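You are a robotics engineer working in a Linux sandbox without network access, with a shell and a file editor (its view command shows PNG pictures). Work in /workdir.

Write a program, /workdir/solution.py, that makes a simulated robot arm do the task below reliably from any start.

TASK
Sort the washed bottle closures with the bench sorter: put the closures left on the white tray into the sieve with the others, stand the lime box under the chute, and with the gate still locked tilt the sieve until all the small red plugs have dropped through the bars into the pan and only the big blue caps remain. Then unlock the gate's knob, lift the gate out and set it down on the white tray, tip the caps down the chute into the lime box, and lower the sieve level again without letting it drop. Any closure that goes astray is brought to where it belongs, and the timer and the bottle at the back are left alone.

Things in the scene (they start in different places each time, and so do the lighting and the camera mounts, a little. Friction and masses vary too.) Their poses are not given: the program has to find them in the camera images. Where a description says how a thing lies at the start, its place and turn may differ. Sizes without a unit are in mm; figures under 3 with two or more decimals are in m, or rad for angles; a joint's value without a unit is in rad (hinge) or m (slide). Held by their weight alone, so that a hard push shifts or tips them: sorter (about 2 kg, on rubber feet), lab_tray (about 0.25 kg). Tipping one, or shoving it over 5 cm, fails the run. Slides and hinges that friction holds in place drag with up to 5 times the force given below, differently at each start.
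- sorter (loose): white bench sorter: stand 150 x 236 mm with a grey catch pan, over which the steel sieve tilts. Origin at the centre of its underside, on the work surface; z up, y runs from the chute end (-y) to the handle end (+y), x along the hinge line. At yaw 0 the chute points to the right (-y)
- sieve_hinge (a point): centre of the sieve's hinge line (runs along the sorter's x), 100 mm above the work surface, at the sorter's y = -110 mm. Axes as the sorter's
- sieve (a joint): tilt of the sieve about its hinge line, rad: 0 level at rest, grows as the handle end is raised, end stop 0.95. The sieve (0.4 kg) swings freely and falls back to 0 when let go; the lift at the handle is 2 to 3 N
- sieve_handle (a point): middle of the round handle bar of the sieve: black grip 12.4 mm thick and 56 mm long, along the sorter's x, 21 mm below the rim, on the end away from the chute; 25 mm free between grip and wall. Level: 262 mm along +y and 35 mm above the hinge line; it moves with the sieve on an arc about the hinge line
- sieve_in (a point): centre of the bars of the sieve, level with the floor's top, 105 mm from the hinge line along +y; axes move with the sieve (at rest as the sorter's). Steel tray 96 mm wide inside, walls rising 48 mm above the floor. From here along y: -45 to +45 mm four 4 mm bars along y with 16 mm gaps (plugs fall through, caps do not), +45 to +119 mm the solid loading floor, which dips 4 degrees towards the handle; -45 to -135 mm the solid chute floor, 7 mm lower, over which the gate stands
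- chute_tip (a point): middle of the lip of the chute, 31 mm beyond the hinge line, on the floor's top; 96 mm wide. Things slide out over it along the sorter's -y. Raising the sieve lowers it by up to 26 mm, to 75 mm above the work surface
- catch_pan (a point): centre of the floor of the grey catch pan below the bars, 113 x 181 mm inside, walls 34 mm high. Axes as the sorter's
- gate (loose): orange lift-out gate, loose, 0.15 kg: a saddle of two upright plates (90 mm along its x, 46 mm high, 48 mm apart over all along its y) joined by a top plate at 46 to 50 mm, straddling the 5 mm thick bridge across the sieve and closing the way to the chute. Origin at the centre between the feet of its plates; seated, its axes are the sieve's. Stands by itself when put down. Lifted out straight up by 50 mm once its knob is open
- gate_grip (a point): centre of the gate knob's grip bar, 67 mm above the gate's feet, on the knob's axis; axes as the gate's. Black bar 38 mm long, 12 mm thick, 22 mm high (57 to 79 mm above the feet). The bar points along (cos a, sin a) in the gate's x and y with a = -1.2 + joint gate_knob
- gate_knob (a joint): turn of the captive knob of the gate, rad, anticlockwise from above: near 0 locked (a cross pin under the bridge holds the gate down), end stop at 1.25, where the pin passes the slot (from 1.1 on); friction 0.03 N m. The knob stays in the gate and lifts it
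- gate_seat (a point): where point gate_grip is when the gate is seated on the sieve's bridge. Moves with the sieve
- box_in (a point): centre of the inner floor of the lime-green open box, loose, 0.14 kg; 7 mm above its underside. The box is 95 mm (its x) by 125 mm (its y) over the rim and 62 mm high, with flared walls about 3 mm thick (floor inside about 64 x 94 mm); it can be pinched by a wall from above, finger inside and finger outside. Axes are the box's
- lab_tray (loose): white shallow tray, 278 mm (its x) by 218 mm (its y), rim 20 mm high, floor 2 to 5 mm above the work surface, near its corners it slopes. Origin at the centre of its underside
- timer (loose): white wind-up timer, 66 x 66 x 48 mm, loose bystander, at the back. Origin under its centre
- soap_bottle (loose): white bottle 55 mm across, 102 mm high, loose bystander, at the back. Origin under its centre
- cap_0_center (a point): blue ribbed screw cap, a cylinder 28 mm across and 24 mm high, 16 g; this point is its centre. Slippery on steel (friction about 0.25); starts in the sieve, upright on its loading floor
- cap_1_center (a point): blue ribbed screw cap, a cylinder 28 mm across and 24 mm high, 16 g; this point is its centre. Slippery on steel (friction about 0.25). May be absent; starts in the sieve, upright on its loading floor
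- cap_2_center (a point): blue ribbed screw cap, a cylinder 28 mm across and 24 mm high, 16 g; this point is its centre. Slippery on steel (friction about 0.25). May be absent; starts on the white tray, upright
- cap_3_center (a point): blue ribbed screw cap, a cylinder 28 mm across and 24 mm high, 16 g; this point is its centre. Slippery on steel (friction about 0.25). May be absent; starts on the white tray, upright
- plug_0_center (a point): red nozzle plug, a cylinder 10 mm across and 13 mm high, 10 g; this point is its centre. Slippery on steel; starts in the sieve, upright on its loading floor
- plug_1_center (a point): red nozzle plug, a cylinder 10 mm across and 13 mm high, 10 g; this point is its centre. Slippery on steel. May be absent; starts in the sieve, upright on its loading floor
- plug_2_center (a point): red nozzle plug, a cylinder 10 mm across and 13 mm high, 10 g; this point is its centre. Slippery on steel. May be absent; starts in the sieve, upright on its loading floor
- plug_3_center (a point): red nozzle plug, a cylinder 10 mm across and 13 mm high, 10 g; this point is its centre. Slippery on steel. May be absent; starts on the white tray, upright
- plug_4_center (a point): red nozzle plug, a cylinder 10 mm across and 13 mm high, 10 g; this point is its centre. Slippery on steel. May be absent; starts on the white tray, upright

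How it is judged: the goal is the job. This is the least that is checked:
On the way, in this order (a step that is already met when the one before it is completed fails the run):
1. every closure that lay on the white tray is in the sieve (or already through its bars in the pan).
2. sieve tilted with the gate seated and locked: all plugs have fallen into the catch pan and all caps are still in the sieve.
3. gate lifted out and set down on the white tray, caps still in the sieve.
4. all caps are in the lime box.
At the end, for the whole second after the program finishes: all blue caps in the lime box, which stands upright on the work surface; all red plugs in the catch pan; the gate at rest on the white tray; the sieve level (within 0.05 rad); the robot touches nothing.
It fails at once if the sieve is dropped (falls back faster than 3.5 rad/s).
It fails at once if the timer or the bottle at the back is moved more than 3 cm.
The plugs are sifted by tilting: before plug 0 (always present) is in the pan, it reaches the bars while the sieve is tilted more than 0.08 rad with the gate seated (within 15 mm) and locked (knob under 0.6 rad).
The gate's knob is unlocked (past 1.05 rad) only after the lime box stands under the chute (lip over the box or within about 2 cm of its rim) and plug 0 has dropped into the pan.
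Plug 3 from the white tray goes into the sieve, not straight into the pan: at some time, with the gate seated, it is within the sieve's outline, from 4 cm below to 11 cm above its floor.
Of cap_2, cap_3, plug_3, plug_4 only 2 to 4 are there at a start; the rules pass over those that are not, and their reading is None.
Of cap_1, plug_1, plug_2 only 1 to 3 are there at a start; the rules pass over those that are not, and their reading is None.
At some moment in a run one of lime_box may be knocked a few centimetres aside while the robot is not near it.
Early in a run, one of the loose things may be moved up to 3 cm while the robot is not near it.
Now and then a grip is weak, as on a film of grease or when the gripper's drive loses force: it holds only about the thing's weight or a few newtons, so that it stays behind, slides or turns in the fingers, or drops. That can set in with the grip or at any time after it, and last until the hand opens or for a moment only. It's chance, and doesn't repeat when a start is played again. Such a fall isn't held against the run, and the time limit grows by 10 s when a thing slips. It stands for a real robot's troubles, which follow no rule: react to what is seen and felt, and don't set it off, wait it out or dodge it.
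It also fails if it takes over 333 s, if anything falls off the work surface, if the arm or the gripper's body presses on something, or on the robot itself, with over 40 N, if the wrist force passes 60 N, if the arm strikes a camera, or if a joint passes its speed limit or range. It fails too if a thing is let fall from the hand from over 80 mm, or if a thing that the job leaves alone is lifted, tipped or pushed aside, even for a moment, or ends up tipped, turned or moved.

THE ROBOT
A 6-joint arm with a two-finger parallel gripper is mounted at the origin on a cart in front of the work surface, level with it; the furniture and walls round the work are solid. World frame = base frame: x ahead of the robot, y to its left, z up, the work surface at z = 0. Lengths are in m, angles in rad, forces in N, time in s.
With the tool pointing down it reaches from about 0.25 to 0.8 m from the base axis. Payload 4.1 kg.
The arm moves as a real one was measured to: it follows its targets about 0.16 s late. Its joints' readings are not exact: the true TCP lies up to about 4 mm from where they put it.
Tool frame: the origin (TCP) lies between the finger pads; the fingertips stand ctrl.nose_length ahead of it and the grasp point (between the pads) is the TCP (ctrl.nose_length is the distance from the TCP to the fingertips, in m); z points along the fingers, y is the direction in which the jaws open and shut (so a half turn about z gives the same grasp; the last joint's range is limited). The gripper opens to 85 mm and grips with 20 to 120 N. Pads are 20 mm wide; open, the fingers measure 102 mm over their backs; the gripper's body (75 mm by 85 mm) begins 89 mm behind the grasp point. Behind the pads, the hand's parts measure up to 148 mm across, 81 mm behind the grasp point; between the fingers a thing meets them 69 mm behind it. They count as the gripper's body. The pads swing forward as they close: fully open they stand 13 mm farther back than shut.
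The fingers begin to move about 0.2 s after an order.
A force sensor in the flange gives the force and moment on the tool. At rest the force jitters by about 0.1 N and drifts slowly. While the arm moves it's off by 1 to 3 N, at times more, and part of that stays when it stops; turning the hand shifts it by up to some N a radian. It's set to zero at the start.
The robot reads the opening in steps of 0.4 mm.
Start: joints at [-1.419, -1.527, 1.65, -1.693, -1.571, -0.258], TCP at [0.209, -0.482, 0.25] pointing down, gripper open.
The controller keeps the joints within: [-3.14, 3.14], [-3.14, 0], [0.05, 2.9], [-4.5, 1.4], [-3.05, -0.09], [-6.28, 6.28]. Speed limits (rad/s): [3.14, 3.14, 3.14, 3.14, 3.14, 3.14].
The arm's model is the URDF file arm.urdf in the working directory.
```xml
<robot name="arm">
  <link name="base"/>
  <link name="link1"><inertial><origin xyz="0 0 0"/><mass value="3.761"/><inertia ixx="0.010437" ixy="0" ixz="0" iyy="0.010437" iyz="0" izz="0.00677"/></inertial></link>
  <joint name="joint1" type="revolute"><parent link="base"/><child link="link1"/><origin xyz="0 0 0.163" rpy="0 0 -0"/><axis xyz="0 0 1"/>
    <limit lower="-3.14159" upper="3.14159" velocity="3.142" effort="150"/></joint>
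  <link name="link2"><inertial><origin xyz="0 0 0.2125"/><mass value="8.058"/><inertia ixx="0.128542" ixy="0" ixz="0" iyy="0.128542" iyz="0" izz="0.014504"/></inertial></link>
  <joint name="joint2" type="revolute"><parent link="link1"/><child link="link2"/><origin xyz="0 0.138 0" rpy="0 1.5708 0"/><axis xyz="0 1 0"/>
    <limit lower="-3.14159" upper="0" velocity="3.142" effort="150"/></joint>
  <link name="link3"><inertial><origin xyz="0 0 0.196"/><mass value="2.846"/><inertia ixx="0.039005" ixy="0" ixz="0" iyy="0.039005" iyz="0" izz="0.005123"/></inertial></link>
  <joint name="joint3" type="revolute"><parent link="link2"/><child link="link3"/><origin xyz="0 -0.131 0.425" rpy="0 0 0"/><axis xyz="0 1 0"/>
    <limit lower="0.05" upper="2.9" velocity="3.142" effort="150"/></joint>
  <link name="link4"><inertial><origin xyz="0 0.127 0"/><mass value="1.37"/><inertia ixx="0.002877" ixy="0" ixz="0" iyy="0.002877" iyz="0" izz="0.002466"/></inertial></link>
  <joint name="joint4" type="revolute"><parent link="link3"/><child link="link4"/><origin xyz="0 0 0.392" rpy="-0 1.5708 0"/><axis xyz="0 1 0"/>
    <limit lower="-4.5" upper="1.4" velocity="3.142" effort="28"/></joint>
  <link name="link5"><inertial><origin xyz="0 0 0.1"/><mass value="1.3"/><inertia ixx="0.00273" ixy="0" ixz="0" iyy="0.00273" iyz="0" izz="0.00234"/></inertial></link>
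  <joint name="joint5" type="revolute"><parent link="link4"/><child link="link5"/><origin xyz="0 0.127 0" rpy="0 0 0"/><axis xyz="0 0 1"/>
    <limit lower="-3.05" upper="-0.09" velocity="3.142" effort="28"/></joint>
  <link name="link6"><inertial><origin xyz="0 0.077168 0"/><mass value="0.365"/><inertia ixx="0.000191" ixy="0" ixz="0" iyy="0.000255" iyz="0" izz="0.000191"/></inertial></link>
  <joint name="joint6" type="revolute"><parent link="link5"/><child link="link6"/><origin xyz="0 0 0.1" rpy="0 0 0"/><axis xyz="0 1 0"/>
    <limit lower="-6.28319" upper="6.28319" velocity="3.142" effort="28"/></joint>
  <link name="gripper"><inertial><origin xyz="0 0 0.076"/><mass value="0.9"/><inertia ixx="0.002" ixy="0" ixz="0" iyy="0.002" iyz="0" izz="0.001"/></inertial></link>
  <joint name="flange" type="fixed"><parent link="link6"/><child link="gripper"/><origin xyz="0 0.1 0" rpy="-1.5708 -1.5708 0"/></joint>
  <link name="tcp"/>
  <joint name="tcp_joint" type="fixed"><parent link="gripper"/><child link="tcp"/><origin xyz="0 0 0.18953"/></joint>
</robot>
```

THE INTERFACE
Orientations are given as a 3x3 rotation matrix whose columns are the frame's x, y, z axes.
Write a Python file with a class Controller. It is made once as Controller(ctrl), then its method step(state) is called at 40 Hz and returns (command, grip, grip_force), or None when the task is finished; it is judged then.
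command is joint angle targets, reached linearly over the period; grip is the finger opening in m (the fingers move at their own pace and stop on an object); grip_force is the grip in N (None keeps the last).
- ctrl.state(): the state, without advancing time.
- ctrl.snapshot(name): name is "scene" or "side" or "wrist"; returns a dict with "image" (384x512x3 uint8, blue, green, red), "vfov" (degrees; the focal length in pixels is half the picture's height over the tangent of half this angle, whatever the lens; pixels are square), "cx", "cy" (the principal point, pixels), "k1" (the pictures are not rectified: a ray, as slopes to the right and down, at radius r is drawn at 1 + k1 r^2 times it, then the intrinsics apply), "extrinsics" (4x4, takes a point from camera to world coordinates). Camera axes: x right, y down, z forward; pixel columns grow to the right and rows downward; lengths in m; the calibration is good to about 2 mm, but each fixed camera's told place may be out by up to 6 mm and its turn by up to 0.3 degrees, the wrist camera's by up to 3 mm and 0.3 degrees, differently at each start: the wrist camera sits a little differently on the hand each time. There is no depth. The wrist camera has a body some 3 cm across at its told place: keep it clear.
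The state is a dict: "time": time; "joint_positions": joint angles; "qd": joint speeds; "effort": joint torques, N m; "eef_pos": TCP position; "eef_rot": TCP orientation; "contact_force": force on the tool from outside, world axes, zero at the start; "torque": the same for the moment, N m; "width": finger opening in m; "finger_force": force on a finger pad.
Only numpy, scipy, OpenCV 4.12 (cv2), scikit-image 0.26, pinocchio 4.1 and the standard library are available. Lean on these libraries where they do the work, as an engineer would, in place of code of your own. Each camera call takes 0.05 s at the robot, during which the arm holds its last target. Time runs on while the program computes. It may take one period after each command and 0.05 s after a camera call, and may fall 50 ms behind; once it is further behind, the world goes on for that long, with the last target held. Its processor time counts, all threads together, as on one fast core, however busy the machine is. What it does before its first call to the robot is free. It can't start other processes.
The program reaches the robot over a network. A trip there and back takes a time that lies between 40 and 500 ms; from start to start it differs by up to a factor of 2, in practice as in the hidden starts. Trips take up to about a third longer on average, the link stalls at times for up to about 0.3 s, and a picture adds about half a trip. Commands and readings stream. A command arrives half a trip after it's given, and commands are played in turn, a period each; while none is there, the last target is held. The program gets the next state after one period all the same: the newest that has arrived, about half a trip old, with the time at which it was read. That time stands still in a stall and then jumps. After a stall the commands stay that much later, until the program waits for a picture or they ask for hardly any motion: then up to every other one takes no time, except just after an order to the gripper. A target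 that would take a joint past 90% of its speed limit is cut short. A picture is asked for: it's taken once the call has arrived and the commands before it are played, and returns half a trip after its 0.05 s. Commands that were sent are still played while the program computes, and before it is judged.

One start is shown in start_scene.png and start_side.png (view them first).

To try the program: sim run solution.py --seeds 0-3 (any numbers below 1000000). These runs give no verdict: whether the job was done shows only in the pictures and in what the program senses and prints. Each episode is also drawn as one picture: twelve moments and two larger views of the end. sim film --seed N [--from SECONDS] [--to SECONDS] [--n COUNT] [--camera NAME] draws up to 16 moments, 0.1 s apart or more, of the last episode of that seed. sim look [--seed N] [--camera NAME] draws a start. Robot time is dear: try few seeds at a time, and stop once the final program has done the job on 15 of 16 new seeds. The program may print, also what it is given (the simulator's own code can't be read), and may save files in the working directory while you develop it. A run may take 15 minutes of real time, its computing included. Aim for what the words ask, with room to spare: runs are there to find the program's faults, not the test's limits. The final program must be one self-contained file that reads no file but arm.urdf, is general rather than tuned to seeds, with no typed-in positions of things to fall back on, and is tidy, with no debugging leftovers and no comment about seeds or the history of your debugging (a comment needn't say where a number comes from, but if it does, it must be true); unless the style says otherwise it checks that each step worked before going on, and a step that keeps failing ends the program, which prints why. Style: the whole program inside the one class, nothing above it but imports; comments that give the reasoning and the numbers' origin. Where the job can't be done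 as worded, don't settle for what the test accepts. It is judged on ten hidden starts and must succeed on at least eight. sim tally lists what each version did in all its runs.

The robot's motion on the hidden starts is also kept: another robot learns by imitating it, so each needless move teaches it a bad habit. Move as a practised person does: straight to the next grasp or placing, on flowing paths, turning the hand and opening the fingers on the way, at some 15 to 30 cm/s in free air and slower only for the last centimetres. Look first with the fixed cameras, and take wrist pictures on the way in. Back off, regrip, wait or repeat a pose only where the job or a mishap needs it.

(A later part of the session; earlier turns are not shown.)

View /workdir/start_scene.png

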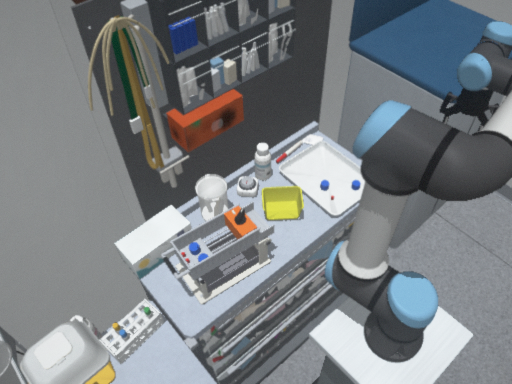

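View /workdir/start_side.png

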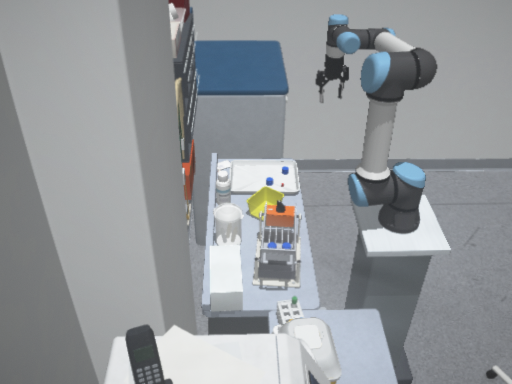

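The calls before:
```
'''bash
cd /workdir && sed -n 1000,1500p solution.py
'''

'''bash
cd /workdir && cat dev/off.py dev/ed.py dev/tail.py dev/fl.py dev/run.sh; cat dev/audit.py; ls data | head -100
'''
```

```text
            errors = [shift_mm / 3]
            for corners, found in edges:
                u, v = self.project(moved, corners).T
                errors.append(np.interp(found[:, 1], v, u) - found[:, 0])
            return np.concatenate(errors)

        shift = least_squares(misfit, np.zeros(3), loss="soft_l1", f_scale=0.5).x
        self.camera_shift = shift.clip(-4, 4) / 1000
        self.tcp_in_camera = (at - pic["at"]) @ pic["rot"]
        pic["at"] = pic["at"] + pic["rot"] @ self.camera_shift

    def blobs(self, pic, what, least):
        """The patches of a thing's colour as arrays of pixels, largest first."""
        low, high, near, far = self.COLOUR[what]
        floor = (near if pic["wrist"] else far, 35)
        mask = cv2.inRange(pic["hsv"], (low, *floor), (high if high > low else 180, 255, 255))
        if high < low:
            mask |= cv2.inRange(pic["hsv"], (0, *floor), (high, 255, 255))
        _, labels, stats, _ = cv2.connectedComponentsWithStats(mask)
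        patches = []
        for i in 1 + np.flatnonzero(stats[1:, 4] >= least):
            u, v, w, h, _ = stats[i]
            patch = np.argwhere(labels[v:v + h, u:u + w] == i)[:, ::-1] + [u, v]
            if pic["wrist"] and what in self.SIZE:
                # Glare pales a closure, so its edge is set relative to its own saturation.
                _, saturation, value = pic["hsv"][patch[:, 1], patch[:, 0]].T.astype(float)
                if np.median(saturation * value) / 255 < 30:    # a dim tint, not a thing
                    continue
                patch = patch[saturation > 0.58 * np.percentile(saturation, 75)]
            if len(patch) >= least:
                patches.append(patch)
        return sorted(patches, key=len, reverse=True)

    # ------------------------------------------------------------------ finding things

    def shape(self, what):
        """Points whose convex hull is the box (long side along its x) or the gate's body."""
        if what == "box":
            return np.vstack([self.ring(0.0505, 0.0355, 0.012, 0.062),
                              self.ring(0.0505, 0.0355, 0.012, 0.058),
                              self.ring(0.040, 0.025, 0.010, 0.0)])
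        return np.array([[x, y, z] for x in (-0.045, 0.045) for y in (-0.024, 0.024)
                         for z in (0, 0.05)])

    def outline(self, pic, what, centre):
        """Points on the convex outline of a thing's colour round `centre`, as ray slopes."""
        radius = 0.10 * pic["f"] / np.linalg.norm(centre - pic["at"])
        middle = self.project(pic, centre)
        mask = np.zeros(pic["image"].shape[:2], np.uint8)
        for patch in self.blobs(pic, what, 40):
            if np.linalg.norm(patch.mean(0) - middle) < radius:
                mask[patch[:, 1], patch[:, 0]] = 1
        # Drop one-pixel fringes; an opening with this even kernel shifts the mask by a pixel.
        mask = cv2.morphologyEx(mask, cv2.MORPH_OPEN, np.ones((2, 2), np.uint8), anchor=(0, 0))
        mask = np.roll(mask, (1, 1), (0, 1))
        contours = cv2.findContours(mask, cv2.RETR_EXTERNAL, cv2.CHAIN_APPROX_NONE)[0]
        if mask.sum() < 100:
            return np.empty((0, 2))
        pixels = np.vstack(contours)[:, 0].astype(float)
        keep = self.outside(pixels, pixels) > -1.3
        keep &= np.all((pixels > 2) & (pixels < np.array(mask.shape[::-1]) - 3), axis=1)
        return self.slopes_at(pic, pixels[keep][::1 + keep.sum() // 120])

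    @staticmethod
    def outside(points, cloud):
        """Signed distance of 2D points from the convex hull of a cloud."""
        hull = cloud[cv2.convexHull(cloud.astype(np.float32), returnPoints=False)[:, 0]]
        edges = np.roll(hull, -1, axis=0) - hull
        normals = edges[:, ::-1] * [1, -1] / (np.linalg.norm(edges, axis=1)[:, None] + 1e-12)
        return (points @ normals.T - (hull * normals).sum(1)).max(1)

    def match(self, pics, what, centre, cloud, starts, prior):
        """Find the parameters that put the hull of cloud(parameters) on a thing's outline.

        Outline points inside the hull count little: something may be hiding it there.
        Returns None if most of the outline stays unexplained.
        """
        views = [(pic, self.outline(pic, what, centre)) for pic in pics]
        views = [(pic, points * pic["f"]) for pic, points in views if len(points) > 25]
        if not views:
            return None

        def distances(x):
            # Contour pixels' centres lie about 0.4 px inside the true edge.
            model = cloud(x)
            return np.concatenate([self.outside(points, self.slopes_of(pic, model) * pic["f"])
                                   for pic, points in views]) + 0.4

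        def misfit(x):
            d = distances(x)
            cost = np.where(d > 0, 2 * (np.sqrt(1 + d * d) - 1), np.log1p(d * d))
            return np.r_[np.sign(d) * np.sqrt(cost), prior * x]

        # The solver's difference steps are relative, so no parameter starts at exactly 0.
        best = min((least_squares(misfit, np.add(start, 0.1), method="lm", x_scale=1.0,
                                  ftol=1e-3, diff_step=1e-3, max_nfev=150)
                    for start in starts), key=lambda result: result.cost)
        tolerance = 1.2 if len(views) == 1 else 2.2
        return best.x if np.mean(abs(distances(best.x)) < tolerance) > 0.55 else None

    def fit(self, pics, what, guess, turns=(0,), height_spread=0.001):
        """The pose of the upright box or gate near a guess, or None."""
        shape, units = self.shape(what), np.array([0.001, 0.001, 0.001, 0.02])
        x = self.match(pics, what, guess[:3] + [0, 0, 0.03],
                       lambda x: self.world(guess + x * units, shape),
                       [[0, 0, 0, turn / units[3]] for turn in turns],
                       np.array([0, 0, 0.003 / height_spread, 0]))
        return None if x is None else guess + x * units

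    def fit_fallen_gate(self, pics, guess):
        """The centre and axes of the gate's body however it lies, or None."""
        shape = self.shape("gate") - [0, 0, 0.025]

        def lie(x):
            return guess + x[:3] / 1000, pin.rpy.rpyToMatrix(0.02 * x[3:])

        starts = [np.array([0, 0, 0, roll, pitch, yaw]) / 0.02 for yaw in (0, 1.05, 2.1)
                  for roll, pitch in ((0, 0), (0.8, 0), (0, 0.7), (0, -0.7))]
        x = self.match(pics, "gate", guess, lambda x: lie(x)[0] + shape @ lie(x)[1].T,
                       starts, np.zeros(6))
        if x is None:
            return None
        centre, axes = lie(x)

        # The body's section is nearly square, so the black knob tells which face is its top.
        def lightness(turned):
            bar = centre + np.array([[a, 0, z] for a in (-0.012, 0, 0.012)
                                     for z in (0.036, 0.048)]) @ turned.T
            return np.mean([self.sample(pic, pic["hsv"][..., 2], bar[None]) for pic in pics])

        quarters = [axes @ pin.exp3(np.array([k * np.pi / 2, 0, 0])) for k in range(4)]
        axes = min(quarters, key=lightness)
        if lightness(axes) > 70:    # no knob in sight: it is underneath
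            axes = min(quarters, key=lambda turned: turned[2, 2])
        return centre, axes

    def cross(self, pics, pixels):
        """Where the rays of two pictures pass each other, and by how much they miss."""
        a, b = (self.ray(pic, pixel) for pic, pixel in zip(pics, pixels))
        s, t = np.linalg.lstsq(np.c_[a, -b], pics[1]["at"] - pics[0]["at"], rcond=None)[0]
        p, q = pics[0]["at"] + s * a, pics[1]["at"] + t * b
        return (p + q) / 2, np.linalg.norm(p - q)

    def spot(self, pics, what, z):
        """Roughly where the fixed pictures put the box or the gate, within the arm's reach.
        If the sorter hides it from the side camera, its middle is taken to be at height z."""
        patches = self.blobs(pics[0], what, 40)[:4]
        crossings = [self.cross(pics, [a.mean(0), b.mean(0)])
                     for a in patches for b in self.blobs(pics[1], what, 40)[:4]]
        places = [at for at, miss in crossings if miss < 0.04 and -0.02 < at[2] < 0.22]
        places += [self.hit(pics[0], a.mean(0), z) for a in patches]
        return next((at for at in places if np.hypot(*at[:2]) < 0.72), None)

    def find(self, pics, what):
        """The pose of the standing box or the seated gate from the fixed pictures, or None."""
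        z = 0.0 if what == "box" else self.HINGE_Z + self.SEAT[2]
        at = self.spot(pics, what, z + 0.035)
        if at is None:
            return None
        # Where the two cameras' errors add up and no pose suits both, one alone will do.
        for views in (pics, pics[:1], pics[1:]):
            pose = self.fit(views, what, np.r_[at[:2], z, 0], (0, -1.05, 1.05))
            if pose is not None:
                return pose
        return None

    def find_tray(self, pics, last=None):
        """Match the tray's rectangle to top views at rim height: bright and neutral inside,
        not so in a band round it. The bench is bluish and the floor dark.

        The tray lies on the far side of the box from the sorter. If it isn't made out, or
        not within 5 cm of its `last` pose, that is returned.
        """
        cell, cells = 0.005, np.arange(-60, 61)
        middle = self.box[:2] + 0.22 * self.turn_z(self.sorter[3])[:2, :2] @ [0, -1]
        grid = np.stack([*np.meshgrid(cells * cell, cells * cell, indexing="ij"),
                         np.full((len(cells),) * 2, 0.018)], axis=-1)
        whites = []
        for pic in pics:
            blue, _, red = cv2.split(np.log(pic["image"].astype(np.float32) + 10))
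            white = red - 4 * np.maximum(blue - red, 0) - 4 * np.maximum(red - blue - 0.2, 0)
            top = self.sample(pic, white, self.world(np.r_[middle, 0, 0], grid))
            whites.append(np.clip(1 + (white - np.percentile(top, 93)) / 0.6, 0, 1))
        size = np.array([0.278, 0.218]) / cell
        inner = 2 * np.round(size / 2).astype(int) - 1      # odd, so that it has a middle cell
        outer = inner + 8
        best = (-np.inf, None)
        for yaw in np.arange(-0.4, 0.41, 0.05):
            points = self.world(np.r_[middle, 0, yaw], grid)
            top = np.mean([self.sample(pic, w, points) for pic, w in zip(pics, whites)], axis=0)
            inside = uniform_filter(top, inner, mode="constant")
            band = (uniform_filter(top, outer, mode="constant") * outer.prod()
                    - inside * inner.prod()) / (outer.prod() - inner.prod())
            score = inside - 0.5 * band
            if score.max() > best[0]:
                centre = points[np.unravel_index(score.argmax(), score.shape)]
                best = (score.max(), np.r_[centre[:2], 0, yaw])
        # A tray in full light and in full view scores 1.
        if best[0] < 0.25 or last is not None and np.linalg.norm(best[1][:2] - last[:2]) > 0.05:
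            return last
        return best[1]

    def update_box(self, pics):
        """Refit the box, which may have been knocked since it was last seen."""
        pose = self.fit(pics, "box", np.r_[self.box[:2], 0, self.box[3]])
        if pose is None or np.linalg.norm(pose[:2] - self.box[:2]) > 0.01:
            pose = self.fit(pics, "box", np.r_[self.box[:2], 0, self.box[3]], (0, -0.8, 0.8, 1.6))
        if pose is not None:
            self.box = pose
        return pose is not None

    def sticks_out(self, pic, box):
        """True if the box shows more than 9 mm outside its outline for this pose, which is
        more than the cameras' errors make it. Unlike a fit, this works on a glimpse of it."""
        points = self.outline(pic, "box", box[:3] + [0, 0, 0.03])
        if len(points) < 10:
            return False
        hull = self.slopes_of(pic, self.world(box, self.shape("box")))
        depth = (box[:3] - pic["at"]) @ pic["rot"][:, 2]
        return np.percentile(self.outside(points, hull), 92) * depth > 0.009

    def update_sorter(self, pic):
        """Refit the sorter from above: by the seated gate, with the handle for the yaw."""
        if not self.gate_seated:
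            self.update_handle(pic)
            return
        seat = np.r_[self.world(self.sorter, self.SEAT), self.sorter[3]]
        gate = self.fit([pic], "gate", seat)
        if gate is None or np.linalg.norm(gate[:2] - seat[:2]) > 0.01:
            gate = self.fit([pic], "gate", seat if gate is None else gate, (0, -0.3, 0.3))
        if gate is None:
            return
        self.gate = gate
        self.sorter = np.r_[self.world(self.gate, -self.SEAT)[:2], self.HINGE_Z, self.gate[3]]
        handle = self.find_handle(pic)
        if handle is not None:
            along = handle - self.gate[:3]
            frame = np.r_[self.gate[:3], np.arctan2(-along[0], along[1])]
            self.sorter = np.r_[self.world(frame, -self.SEAT)[:2], self.HINGE_Z, frame[3]]

    def update_handle(self, pic):
        """Shift the sorter so that its handle is where the picture shows it."""
        handle = self.find_handle(pic)
        if handle is not None:
            self.sorter[:2] += (handle - self.world(self.sorter, self.HANDLE))[:2]
        return handle is not None

    def find_handle(self, pic):
        """The centre of the black grip: a 56 x 12.4 mm bar darker than all four sides."""
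        cell = 0.0005
        x, y = np.meshgrid(np.arange(-110, 111) * cell, np.arange(-64, 65) * cell, indexing="ij")
        grid = self.world(self.sorter, self.HANDLE + np.stack([x, y, 0 * x], axis=-1))
        top = self.sample(pic, np.log(pic["hsv"][..., 2].astype(np.float32) + 8), grid)
        # Seen at a slant, the round bar covers more than its thickness of this level plane.
        view = self.local(self.sorter, pic["at"]) - self.HANDLE
        half_y = 0.0062 * np.hypot(view[1], view[2]) / view[2] / cell
        score = 0
        for axis, half, length in ((0, 56, 12), (1, half_y, 96)):
            rise = np.roll(top, -2, axis) - np.roll(top, 2, axis)
            rise = uniform_filter(np.tanh(rise / 0.7), np.roll([3, length], axis))
            half = int(round(half))
            score = score + np.roll(rise, -half, axis) - np.roll(rise, half, axis)
        score = score[60:-60, 22:-22]
        i, j = np.unravel_index(score.argmax(), score.shape)
        return grid[i + 60, j + 22] if score.max() > 1.5 else None      # of 4

    def knob_direction(self, pic):
        """The bar's angle on the gate, from the white mark 12.5 mm out on its top."""
        angles = np.arange(-1.5, 0.35, 0.02)
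        arc = np.c_[0.0125 * np.cos(angles), 0.0125 * np.sin(angles), np.full(len(angles), 0.079)]
        white = self.sample(pic, pic["image"].min(2), self.world(self.gate, arc)[None])[0]
        return angles[white > (int(white.max()) + int(white.min())) / 2].mean() \
            if np.ptp(white) > 30 else -1.2

    def cap_hang(self, pic):
        """How far below the TCP the cap in hand reaches; it may have slid down the pads."""
        rot = self.rotation(self.pose)
        hand = self.project(pic, pic["hand"] + 0.015 * rot[:, 2])
        for patch in self.blobs(pic, "cap", 600):
            if np.linalg.norm(patch.mean(0) - hand) < 25:
                # Its centre is where the ray meets the plane through the pads' middles.
                ray, eye = self.ray(pic, patch.mean(0)) @ rot, (pic["at"] - pic["hand"]) @ rot
                return min(eye[2] - eye[0] * ray[2] / ray[0] + 0.012, 0.042)
        return 0.0

    def closures(self, pic):
        """The closures in a picture, each placed on the first surface that its ray meets."""
        found = []
        for kind, (diameter, height) in self.SIZE.items():
            for patch in self.blobs(pic, kind, 20 if pic["wrist"] else 3):
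                on, at = self.support(pic, patch.mean(0), kind, len(patch))
                if on is None:
                    continue
                # Sizes in units of the diameter. One closure covers 0.8 to 1.5 of its square.
                pixels = diameter * pic["f"] / ((at - pic["at"]) @ pic["rot"][:, 2])
                area = len(patch) / pixels ** 2
                thickness = (min(cv2.minAreaRect(patch.astype(np.float32))[1]) + 1) / pixels
                partly_hidden = on in self.IN_SIEVE + ("box", "pan")
                lenient = partly_hidden or not pic["wrist"]
                if area < (0.2 if lenient else 0.6) or area > (6 if partly_hidden else 3.2) \
                        or thickness < (0.3 if lenient else 0.7):
                    continue
                count = max(1, int(area / (1.05 if kind == "cap" else 1.4) + 0.35))
                centres = [patch.mean(0)]
                if count > 1 and pic["wrist"]:
                    centres = cv2.kmeans(patch.astype(np.float32), count, None,
                                         (cv2.TERM_CRITERIA_MAX_ITER, 15, 0), 2,
                                         cv2.KMEANS_PP_CENTERS)[2]
                found += [{"kind": kind, "on": on, "at": self.hit(pic, centre, at[2]),
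                           "seen_from": pic["at"]} for centre in centres]
        return found

    def support(self, pic, pixel, kind, area):
        """What a closure seen at this pixel rests on, and its centre; None off the work."""
        diameter, height = self.SIZE[kind]
        rot = self.turn_z(self.sorter[3]) @ pin.exp3(np.array([self.tilt, 0, 0]))
        eye, ray = (pic["at"] - self.sorter[:3]) @ rot, self.ray(pic, pixel) @ rot
        if kind == "plug":
            # Glare can turn the orange gate's shaded side and its black knob red.
            gate = np.vstack([self.shape("gate"), self.ring(0, 0, 0.02, 0.079)])
            gate = self.world(self.gate, gate)
            if self.gate_seated:
                gate = self.sorter[:3] + self.local(self.sorter, gate) @ rot.T
            gate = self.slopes_of(pic, gate)
            if self.outside(self.slopes_at(pic, [pixel]), gate)[0] < 2 / pic["f"]:
                return None, None
        gate_y = self.SEAT[1] + np.array([-0.024, 0.024])
        levels = [("gate", self.RIM, *gate_y)] if self.gate_seated else []
        levels += [("floor", self.floor_height(0.19), self.LOADING_Y, self.END_Y + 0.02),
                   ("bars", self.FLOOR, self.BARS_Y, self.LOADING_Y + 0.02),
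                   ("chute", self.CHUTE, self.LIP_Y, self.BARS_Y + 0.004)]
        for name, z, low, high in levels:
            depth = (z + height / 2 - eye[2]) / ray[2]
            p = eye + depth * ray
            # Past the edge of a solid surface one sees what lies behind and below it.
            y = p[1] if name == "bars" else eye[1] + (z - eye[2]) / ray[2] * ray[1]
            if depth > 0 and abs(p[0]) < self.HALF_WIDTH + 0.002 and low < y < high:
                # In pictures a plug in the sieve covers over 0.83 of its diameter squared,
                # and one seen through the bars 0.7 or less.
                if name == "bars" and kind == "plug" \
                        and area < 0.8 * (diameter * pic["f"] / depth) ** 2:
                    break
                return name, self.sorter[:3] + rot @ p
        at = self.hit(pic, pixel, self.BOX_FLOOR + height / 2)
        if np.all(abs(self.local(self.box, at)[:2]) < [0.058, 0.043]):
            return "box", at
        x, y, _ = self.local(self.sorter, at)
        if abs(x) < 0.075 and -0.008 < y < 0.228:
            return "pan" if abs(x) < 0.06 else "stand", at
        at = self.hit(pic, pixel, self.TRAY_FLOOR + height / 2)
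        if np.all(abs(self.local(self.tray, at)[:2]) < [0.149, 0.119]):
            return "tray", at
        at = self.hit(pic, pixel, height / 2)
        # The bench is taken to be what lies between and just round the tray and the sorter.
        work = np.vstack([self.world(self.tray, self.ring(0.139, 0.109, 0.015, 0)),
                          self.world(self.sorter, self.ring(0.075, 0.15, 0.04, 0) + [0, 0.14, 0])])
        if self.outside(at[None, :2], work[:, :2])[0] < 0:
            return "bench", at
        return None, at

    def in_sieve(self, closures, kind):
        return [c for c in closures if c["kind"] == kind and c["on"] in self.IN_SIEVE]

    def misplaced(self, closure):
        if any(np.linalg.norm(closure["at"] - c["at"]) < 0.015 for c in self.out_of_reach):
            return False
        if closure["kind"] == "cap" and not self.gate_seated:
            return closure["on"] not in self.IN_SIEVE + ("box", "pan")
        return closure["on"] not in ("floor", "bars", "pan")

    def note(self, pic):
        """Bring the list of misplaced closures up to date; returns all closures seen."""
        seen = self.closures(pic)
        if pic["wrist"]:
            if self.held is not None:
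                hand = self.project(pic, pic["hand"] - [0, 0, 0.015])
                seen = [c for c in seen if np.linalg.norm(self.project(pic, c["at"]) - hand) > 28]
            seen = [c for c in seen if np.linalg.norm(c["at"][:2] - pic["at"][:2]) < 0.3]
            # What should be in plain view, above the fingers in the picture, is seen anew.
            for old in list(self.to_fetch):
                u, v = self.project(pic, old["at"])
                if 20 < u < 492 and 20 < v < 215 \
                        and np.linalg.norm(old["at"][:2] - pic["at"][:2]) < 0.18:
                    self.forget(old)
        else:
            # From afar, red specks off the tray are as likely to be clutter as plugs.
            seen = [c for c in seen if c["on"] == "tray" or c["on"] == "bench"
                    and c["kind"] == "cap" and not self.gate_seated]
        earlier = list(self.to_fetch)
        for c in filter(self.misplaced, seen):
            for old in earlier:
                if old["kind"] == c["kind"] and np.linalg.norm(old["at"] - c["at"]) < 0.025:
                    self.forget(old)
            self.to_fetch.append(c)
        return seen

    def forget(self, item):
        self.to_fetch = [c for c in self.to_fetch if c is not item]

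    # ------------------------------------------------------------------ geometry

    @staticmethod
    def turn_z(angle):
        c, s = np.cos(angle), np.sin(angle)
        return np.array([[c, -s, 0], [s, c, 0], [0, 0, 1]])

    def world(self, frame, points):
        return np.asarray(points) @ self.turn_z(frame[3]).T + frame[:3]

    def local(self, frame, points):
        return (np.asarray(points) - frame[:3]) @ self.turn_z(frame[3])

    def rotation(self, pose):
        return pin.exp3(np.array([pose[3], pose[4], 0.0])) @ self.turn_z(pose[5]) * [1, -1, -1]

    def backed_off(self, pose, distance):
        """A hand pose drawn back along the fingers."""
        return np.r_[pose[:3] - distance * self.rotation(pose)[:, 2], pose[3:]]

    @staticmethod
    def wrap(angle, period=2 * np.pi):
        return (angle + period / 2) % period - period / 2

    def nearest_yaw(self, yaw, to):
        """Of a yaw and its half turns, the one nearest to another."""
        return to + self.wrap(yaw - to, np.pi)

    @staticmethod
    def line(a, b):
        return np.linspace(a, b, 2 + int(np.linalg.norm(np.subtract(a, b)) / 0.008))

    @staticmethod
    def ring(half_x, half_y, radius, z):
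        """Points round a rectangle's corners at a radius; a circle if it has no size."""
        a = (np.arange(16) + 0.5) * np.pi / 8
        c, s = np.cos(a), np.sin(a)
        return np.c_[half_x * np.sign(c) + radius * c, half_y * np.sign(s) + radius * s,
                     np.full(16, z)]
```

```text
import sys,time,glob;sys.path.insert(0,'.')
from lib import *
import solution
class Fake:
    nose_length=.019
    def __init__(s,q): s.q=q
    def snapshot(s,n): return s.q.pop(0)
def draw(c,pic,seen=()):
    k=2;im=cv2.resize(pic['image'],None,fx=k,fy=k,interpolation=cv2.INTER_CUBIC)
    def P(p): return np.nan_to_num((c.project(pic,p)+.5)*k-.5).clip(-5000,5000)
    def poly(p,col): cv2.polylines(im,[cv2.convexHull((P(p)*16).astype(np.int32))],True,col,1,cv2.LINE_AA,4)
    if c.box is not None: poly(c.world(c.box,c.shape('box')),(255,0,255))
    if c.gate is not None: poly(c.world(c.gate,c.shape('gate')),(255,255,0))
    if c.tray is not None: poly(c.world(c.tray,c.ring(.125,.095,.014,.02)),(0,0,255))
    if c.sorter is not None:
      for p in P(np.vstack([c.sorter_points(),c.world(c.sorter,c.HANDLE+np.array([[-.028,0,0],[0,0,0],[.028,0,0]]))])): cv2.circle(im,tuple(int(round(a)) for a in p),1,(0,255,0),-1)
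    for s in seen:
        p=tuple(int(round(a)) for a in P(s['at']));cv2.drawMarker(im,p,(0,255,255),cv2.MARKER_CROSS,8);cv2.putText(im,s['on'],(p[0]+6,p[1]-6),0,.45,(0,255,255))
    return im
def tile(ims,n):
    ims=ims+[ims[0]*0]*(-len(ims)%n);return np.vstack([np.hstack(ims[i:i+n]) for i in range(0,len(ims),n)])
if __name__=='__main__':
    ims=[]
    for f in sorted(glob.glob('data/p2_*'))+['data/p1_0.pkl']:
        P,L=pickle.load(open(f,'rb'));c=solution.Controller(Fake(list(P)));c.state=L[0][0]
        t=time.process_time();c.first_look();print(f,time.process_time()-t,c.camera_shift,c.sorter,c.box,c.tray,[(a['kind'],a['at']) for a in c.to_fetch])
        c.ctrl.q=[P[0]];ims.append(draw(c,c.picture('scene'),c.to_fetch)[200:680,200:820])
    cv2.imwrite('pics/a.png',tile(ims,3));ims=[]
    for k,w in enumerate([p for p in P if p['name']=='wrist'][2:]):
        c.ctrl.q=[w];pic=c.picture('wrist');t=time.process_time()
        ok=c.update_box([pic]);t1=time.process_time();c.update_sorter(pic);t2=time.process_time();seen=c.closures(pic)
        print(k,ok,c.box,c.gate,c.sorter,c.find_handle(pic),c.knob_direction(pic),np.array([t1-t,t2-t1]));print('   free z',c.fit([pic],'gate',c.gate,(0,),.05),c.fit([pic],'box',c.box,(0,),.05))
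        ims.append(draw(c,pic,seen))
    cv2.imwrite('pics/b.png',tile([ims[i] for i in (1,3,4,5)],2))
s=open('/workdir/solution.py').read()
def rep(a,b):
    global s
    assert s.count(a)==1,(s.count(a),a)
    s=s.replace(a,b)
def between(a,b,new):
    global s
    i=s.index(a);j=s.index(b,i);s=s[:i]+new+s[j:]
def save(): open('/workdir/solution.py','w').write(s)

import pickle, time as _time, inspect, traceback
_Base = Controller
class Controller(_Base):
    def __init__(s, ctrl):
        super().__init__(ctrl); s.L=[]; s.P=[]; s.E=[]; s.name=None; s.pend=None
        np.set_printoptions(precision=4,suppress=True,linewidth=200)
        for n in ('pick_closure','put_in_sieve','put_in_box','search_for','place_box','carry_box','sift','pour','take_handle','swing','remove_gate','unlock_and_lift','put_gate_on_tray','check_box','check_sieve','pick_fallen_gate','descend','close','release','travel'):
            if hasattr(s,n): setattr(s,n,s.wrapg(n,getattr(s,n)))
    def wrapg(s,n,f):
        def g(*a,**k):
            t=s.state['time'];s.E.append((t,'>'+n,str(a)[:150]))
            r=yield from f(*a,**k)
            s.E.append((s.state['time'],'<'+n,str(r)[:100].replace('\n','')+' w=%.4f'%s.state['width']));return r
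        return g
    def snapstate(s):
        import copy
        return copy.deepcopy({k:getattr(s,k) for k in('box','gate','sorter','tray','tilt','gate_seated','held','pose','to_fetch','camera_shift','tcp_in_camera')})
    def picture(s,n):
        p=super().picture(n)
        if s.name is None: s.name='r%d'%(abs(p['at'][0])*1e6);print('LOG',s.name)
        s.P.append([s.state['time'],n,{k:v for k,v in p.items() if k!='hsv'},s.snapstate(),None]);return p
    def dump(s):
        with open('data/%s.pkl'%s.name,'wb' if not hasattr(s,'dumped') else 'ab') as f: pickle.dump((s.L,s.P,s.E),f)
        s.L=[];s.P=[];s.E=[];s.dumped=1
    def step(s,st):
        try: r=super().step(st)
        except Exception: traceback.print_exc();print(traceback.format_exc());r=None
        for p in s.P:
            if p[4] is None: p[4]=s.snapstate()
        s.L.append(np.r_[st['time'],s.pose,st['eef_pos'],st['contact_force'],st['width'],s.opening,st['finger_force'],st['torque']])
        if r is None or len(s.L)>=8: s.dump()
        return r
    def cap_hang(s,pic):
        r=super().cap_hang(pic);s.E.append((s.state['time'],'cap_hang','%.4f'%r));return r
    def sticks_out(s,pic,box):
        pts=s.outline(pic,'box',box[:3]+[0,0,.03]);v=None
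        if len(pts): v=np.percentile(s.outside(pts,s.slopes_of(pic,s.world(box,s.shape('box')))),92)*((box[:3]-pic['at'])@pic['rot'][:,2])
        s.E.append((s.state['time'],'spill','%s %d %s'%(pic['wrist'],len(pts),v)));return super().sticks_out(pic,box)

_L = Controller
class Controller(_L):
    def job(s):
        s.first_look();print('FL',s.sorter,s.box,s.tray,s.camera_shift*1e3,[c['kind'][0] for c in s.to_fetch])
        return
        yield
cd /workdir; cat solution.py dev/tail.py $2 > dbg.py; sim run dbg.py --seeds $1 | tee dev/last.txt
python - <<'P'
import re,os
t=open('dev/last.txt').read()
for m in re.finditer(r'seed (\d+): .*?LOG (r\d+)',t,re.S): os.replace('data/%s.pkl'%m[2],'data/s%s.pkl'%m[1])
P
from show import *
from collections import Counter
rows=[]
for seed in sys.argv[1:]:
    L,P,E=load(seed);C=Counter(e[1] for e in E)
    first=[p for p in P if p[1]=='wrist' and p[3]['held']][0];c=ctl(first[4]);seen=[s for s in c.closures(first[2]) if s['on'] in c.IN_SIEVE]
    n=Counter(s['kind'] for s in seen)+Counter(s['kind'] for s in P[2][4]['to_fetch'])
    print(seed,'T=%.0f'%L[-1,0],dict(n),'tray',len(P[2][4]['to_fetch']),{k[1:]:C[k] for k in('>pick_closure','>put_in_sieve','>put_in_box','>carry_box','>take_handle','>unlock_and_lift','>pick_fallen_gate','>check_sieve','>check_box') if C[k]},'swings',C['>swing'],
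      'fails',[(round(e[0],1),e[1]) for e in E if e[2].startswith('False')],'Fz %.0f..%.0f'%(L[:,12].min(),L[:,12].max()),'carry@',[round(e[0]) for e in E if e[1]=='>carry_box'])
    print('     ',[e[2][:14] for e in E if e[1]=='spill'],[e[2] for e in E if e[1]=='cap_hang'],'side pics',[round(p[0]) for p in P if p[1]=='side'])
    W=[p for p in P if p[1]=='wrist'];S=[p for p in P if p[1]=='scene']
    a=[p for p in W if p[3]['held'] and p[3]['gate_seated'] and p[3]['pose'][3]==0][-1][2]['image'][50:270,60:512]
    b=W[-1][2]['image'][50:270,60:512];s=cv2.resize(S[-1][2]['image'][130:277,170:370],(300,220))
    r=np.hstack([a[:,:330],b,s]).copy();cv2.putText(r,'%s: %d caps %d plugs'%(seed,n['cap'],n['plug']),(5,20),0,.7,(0,0,255),2);rows.append(r)
cv2.imwrite('pics/a.png',tile(rows,2 if len(rows)>4 else 1))
lock0
lock1
lock2
p0_0.pkl
p0_1.pkl
p1_0.pkl
p2_11210.pkl
p2_11658.pkl
p2_11859.pkl
p2_12815.pkl
s0.pkl
s1.pkl
s10.pkl
s100.pkl
s101.pkl
s102.pkl
s103.pkl
s104.pkl
s105.pkl
s106.pkl
s107.pkl
s108.pkl
s109.pkl
s11.pkl
s110.pkl
s111.pkl
s112.pkl
s113.pkl
s114.pkl
s115.pkl
s116.pkl
s117.pkl
s118.pkl
s119.pkl
s12.pkl
s120.pkl
s121.pkl
s122.pkl
s123.pkl
s13.pkl
s14.pkl
s15.pkl
s16.pkl
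s17.pkl
s18.pkl
s19.pkl
s2.pkl
s3.pkl
s4.pkl
s5.pkl
s6.pkl
s7.pkl
s8.pkl
s9.pkl
w
```

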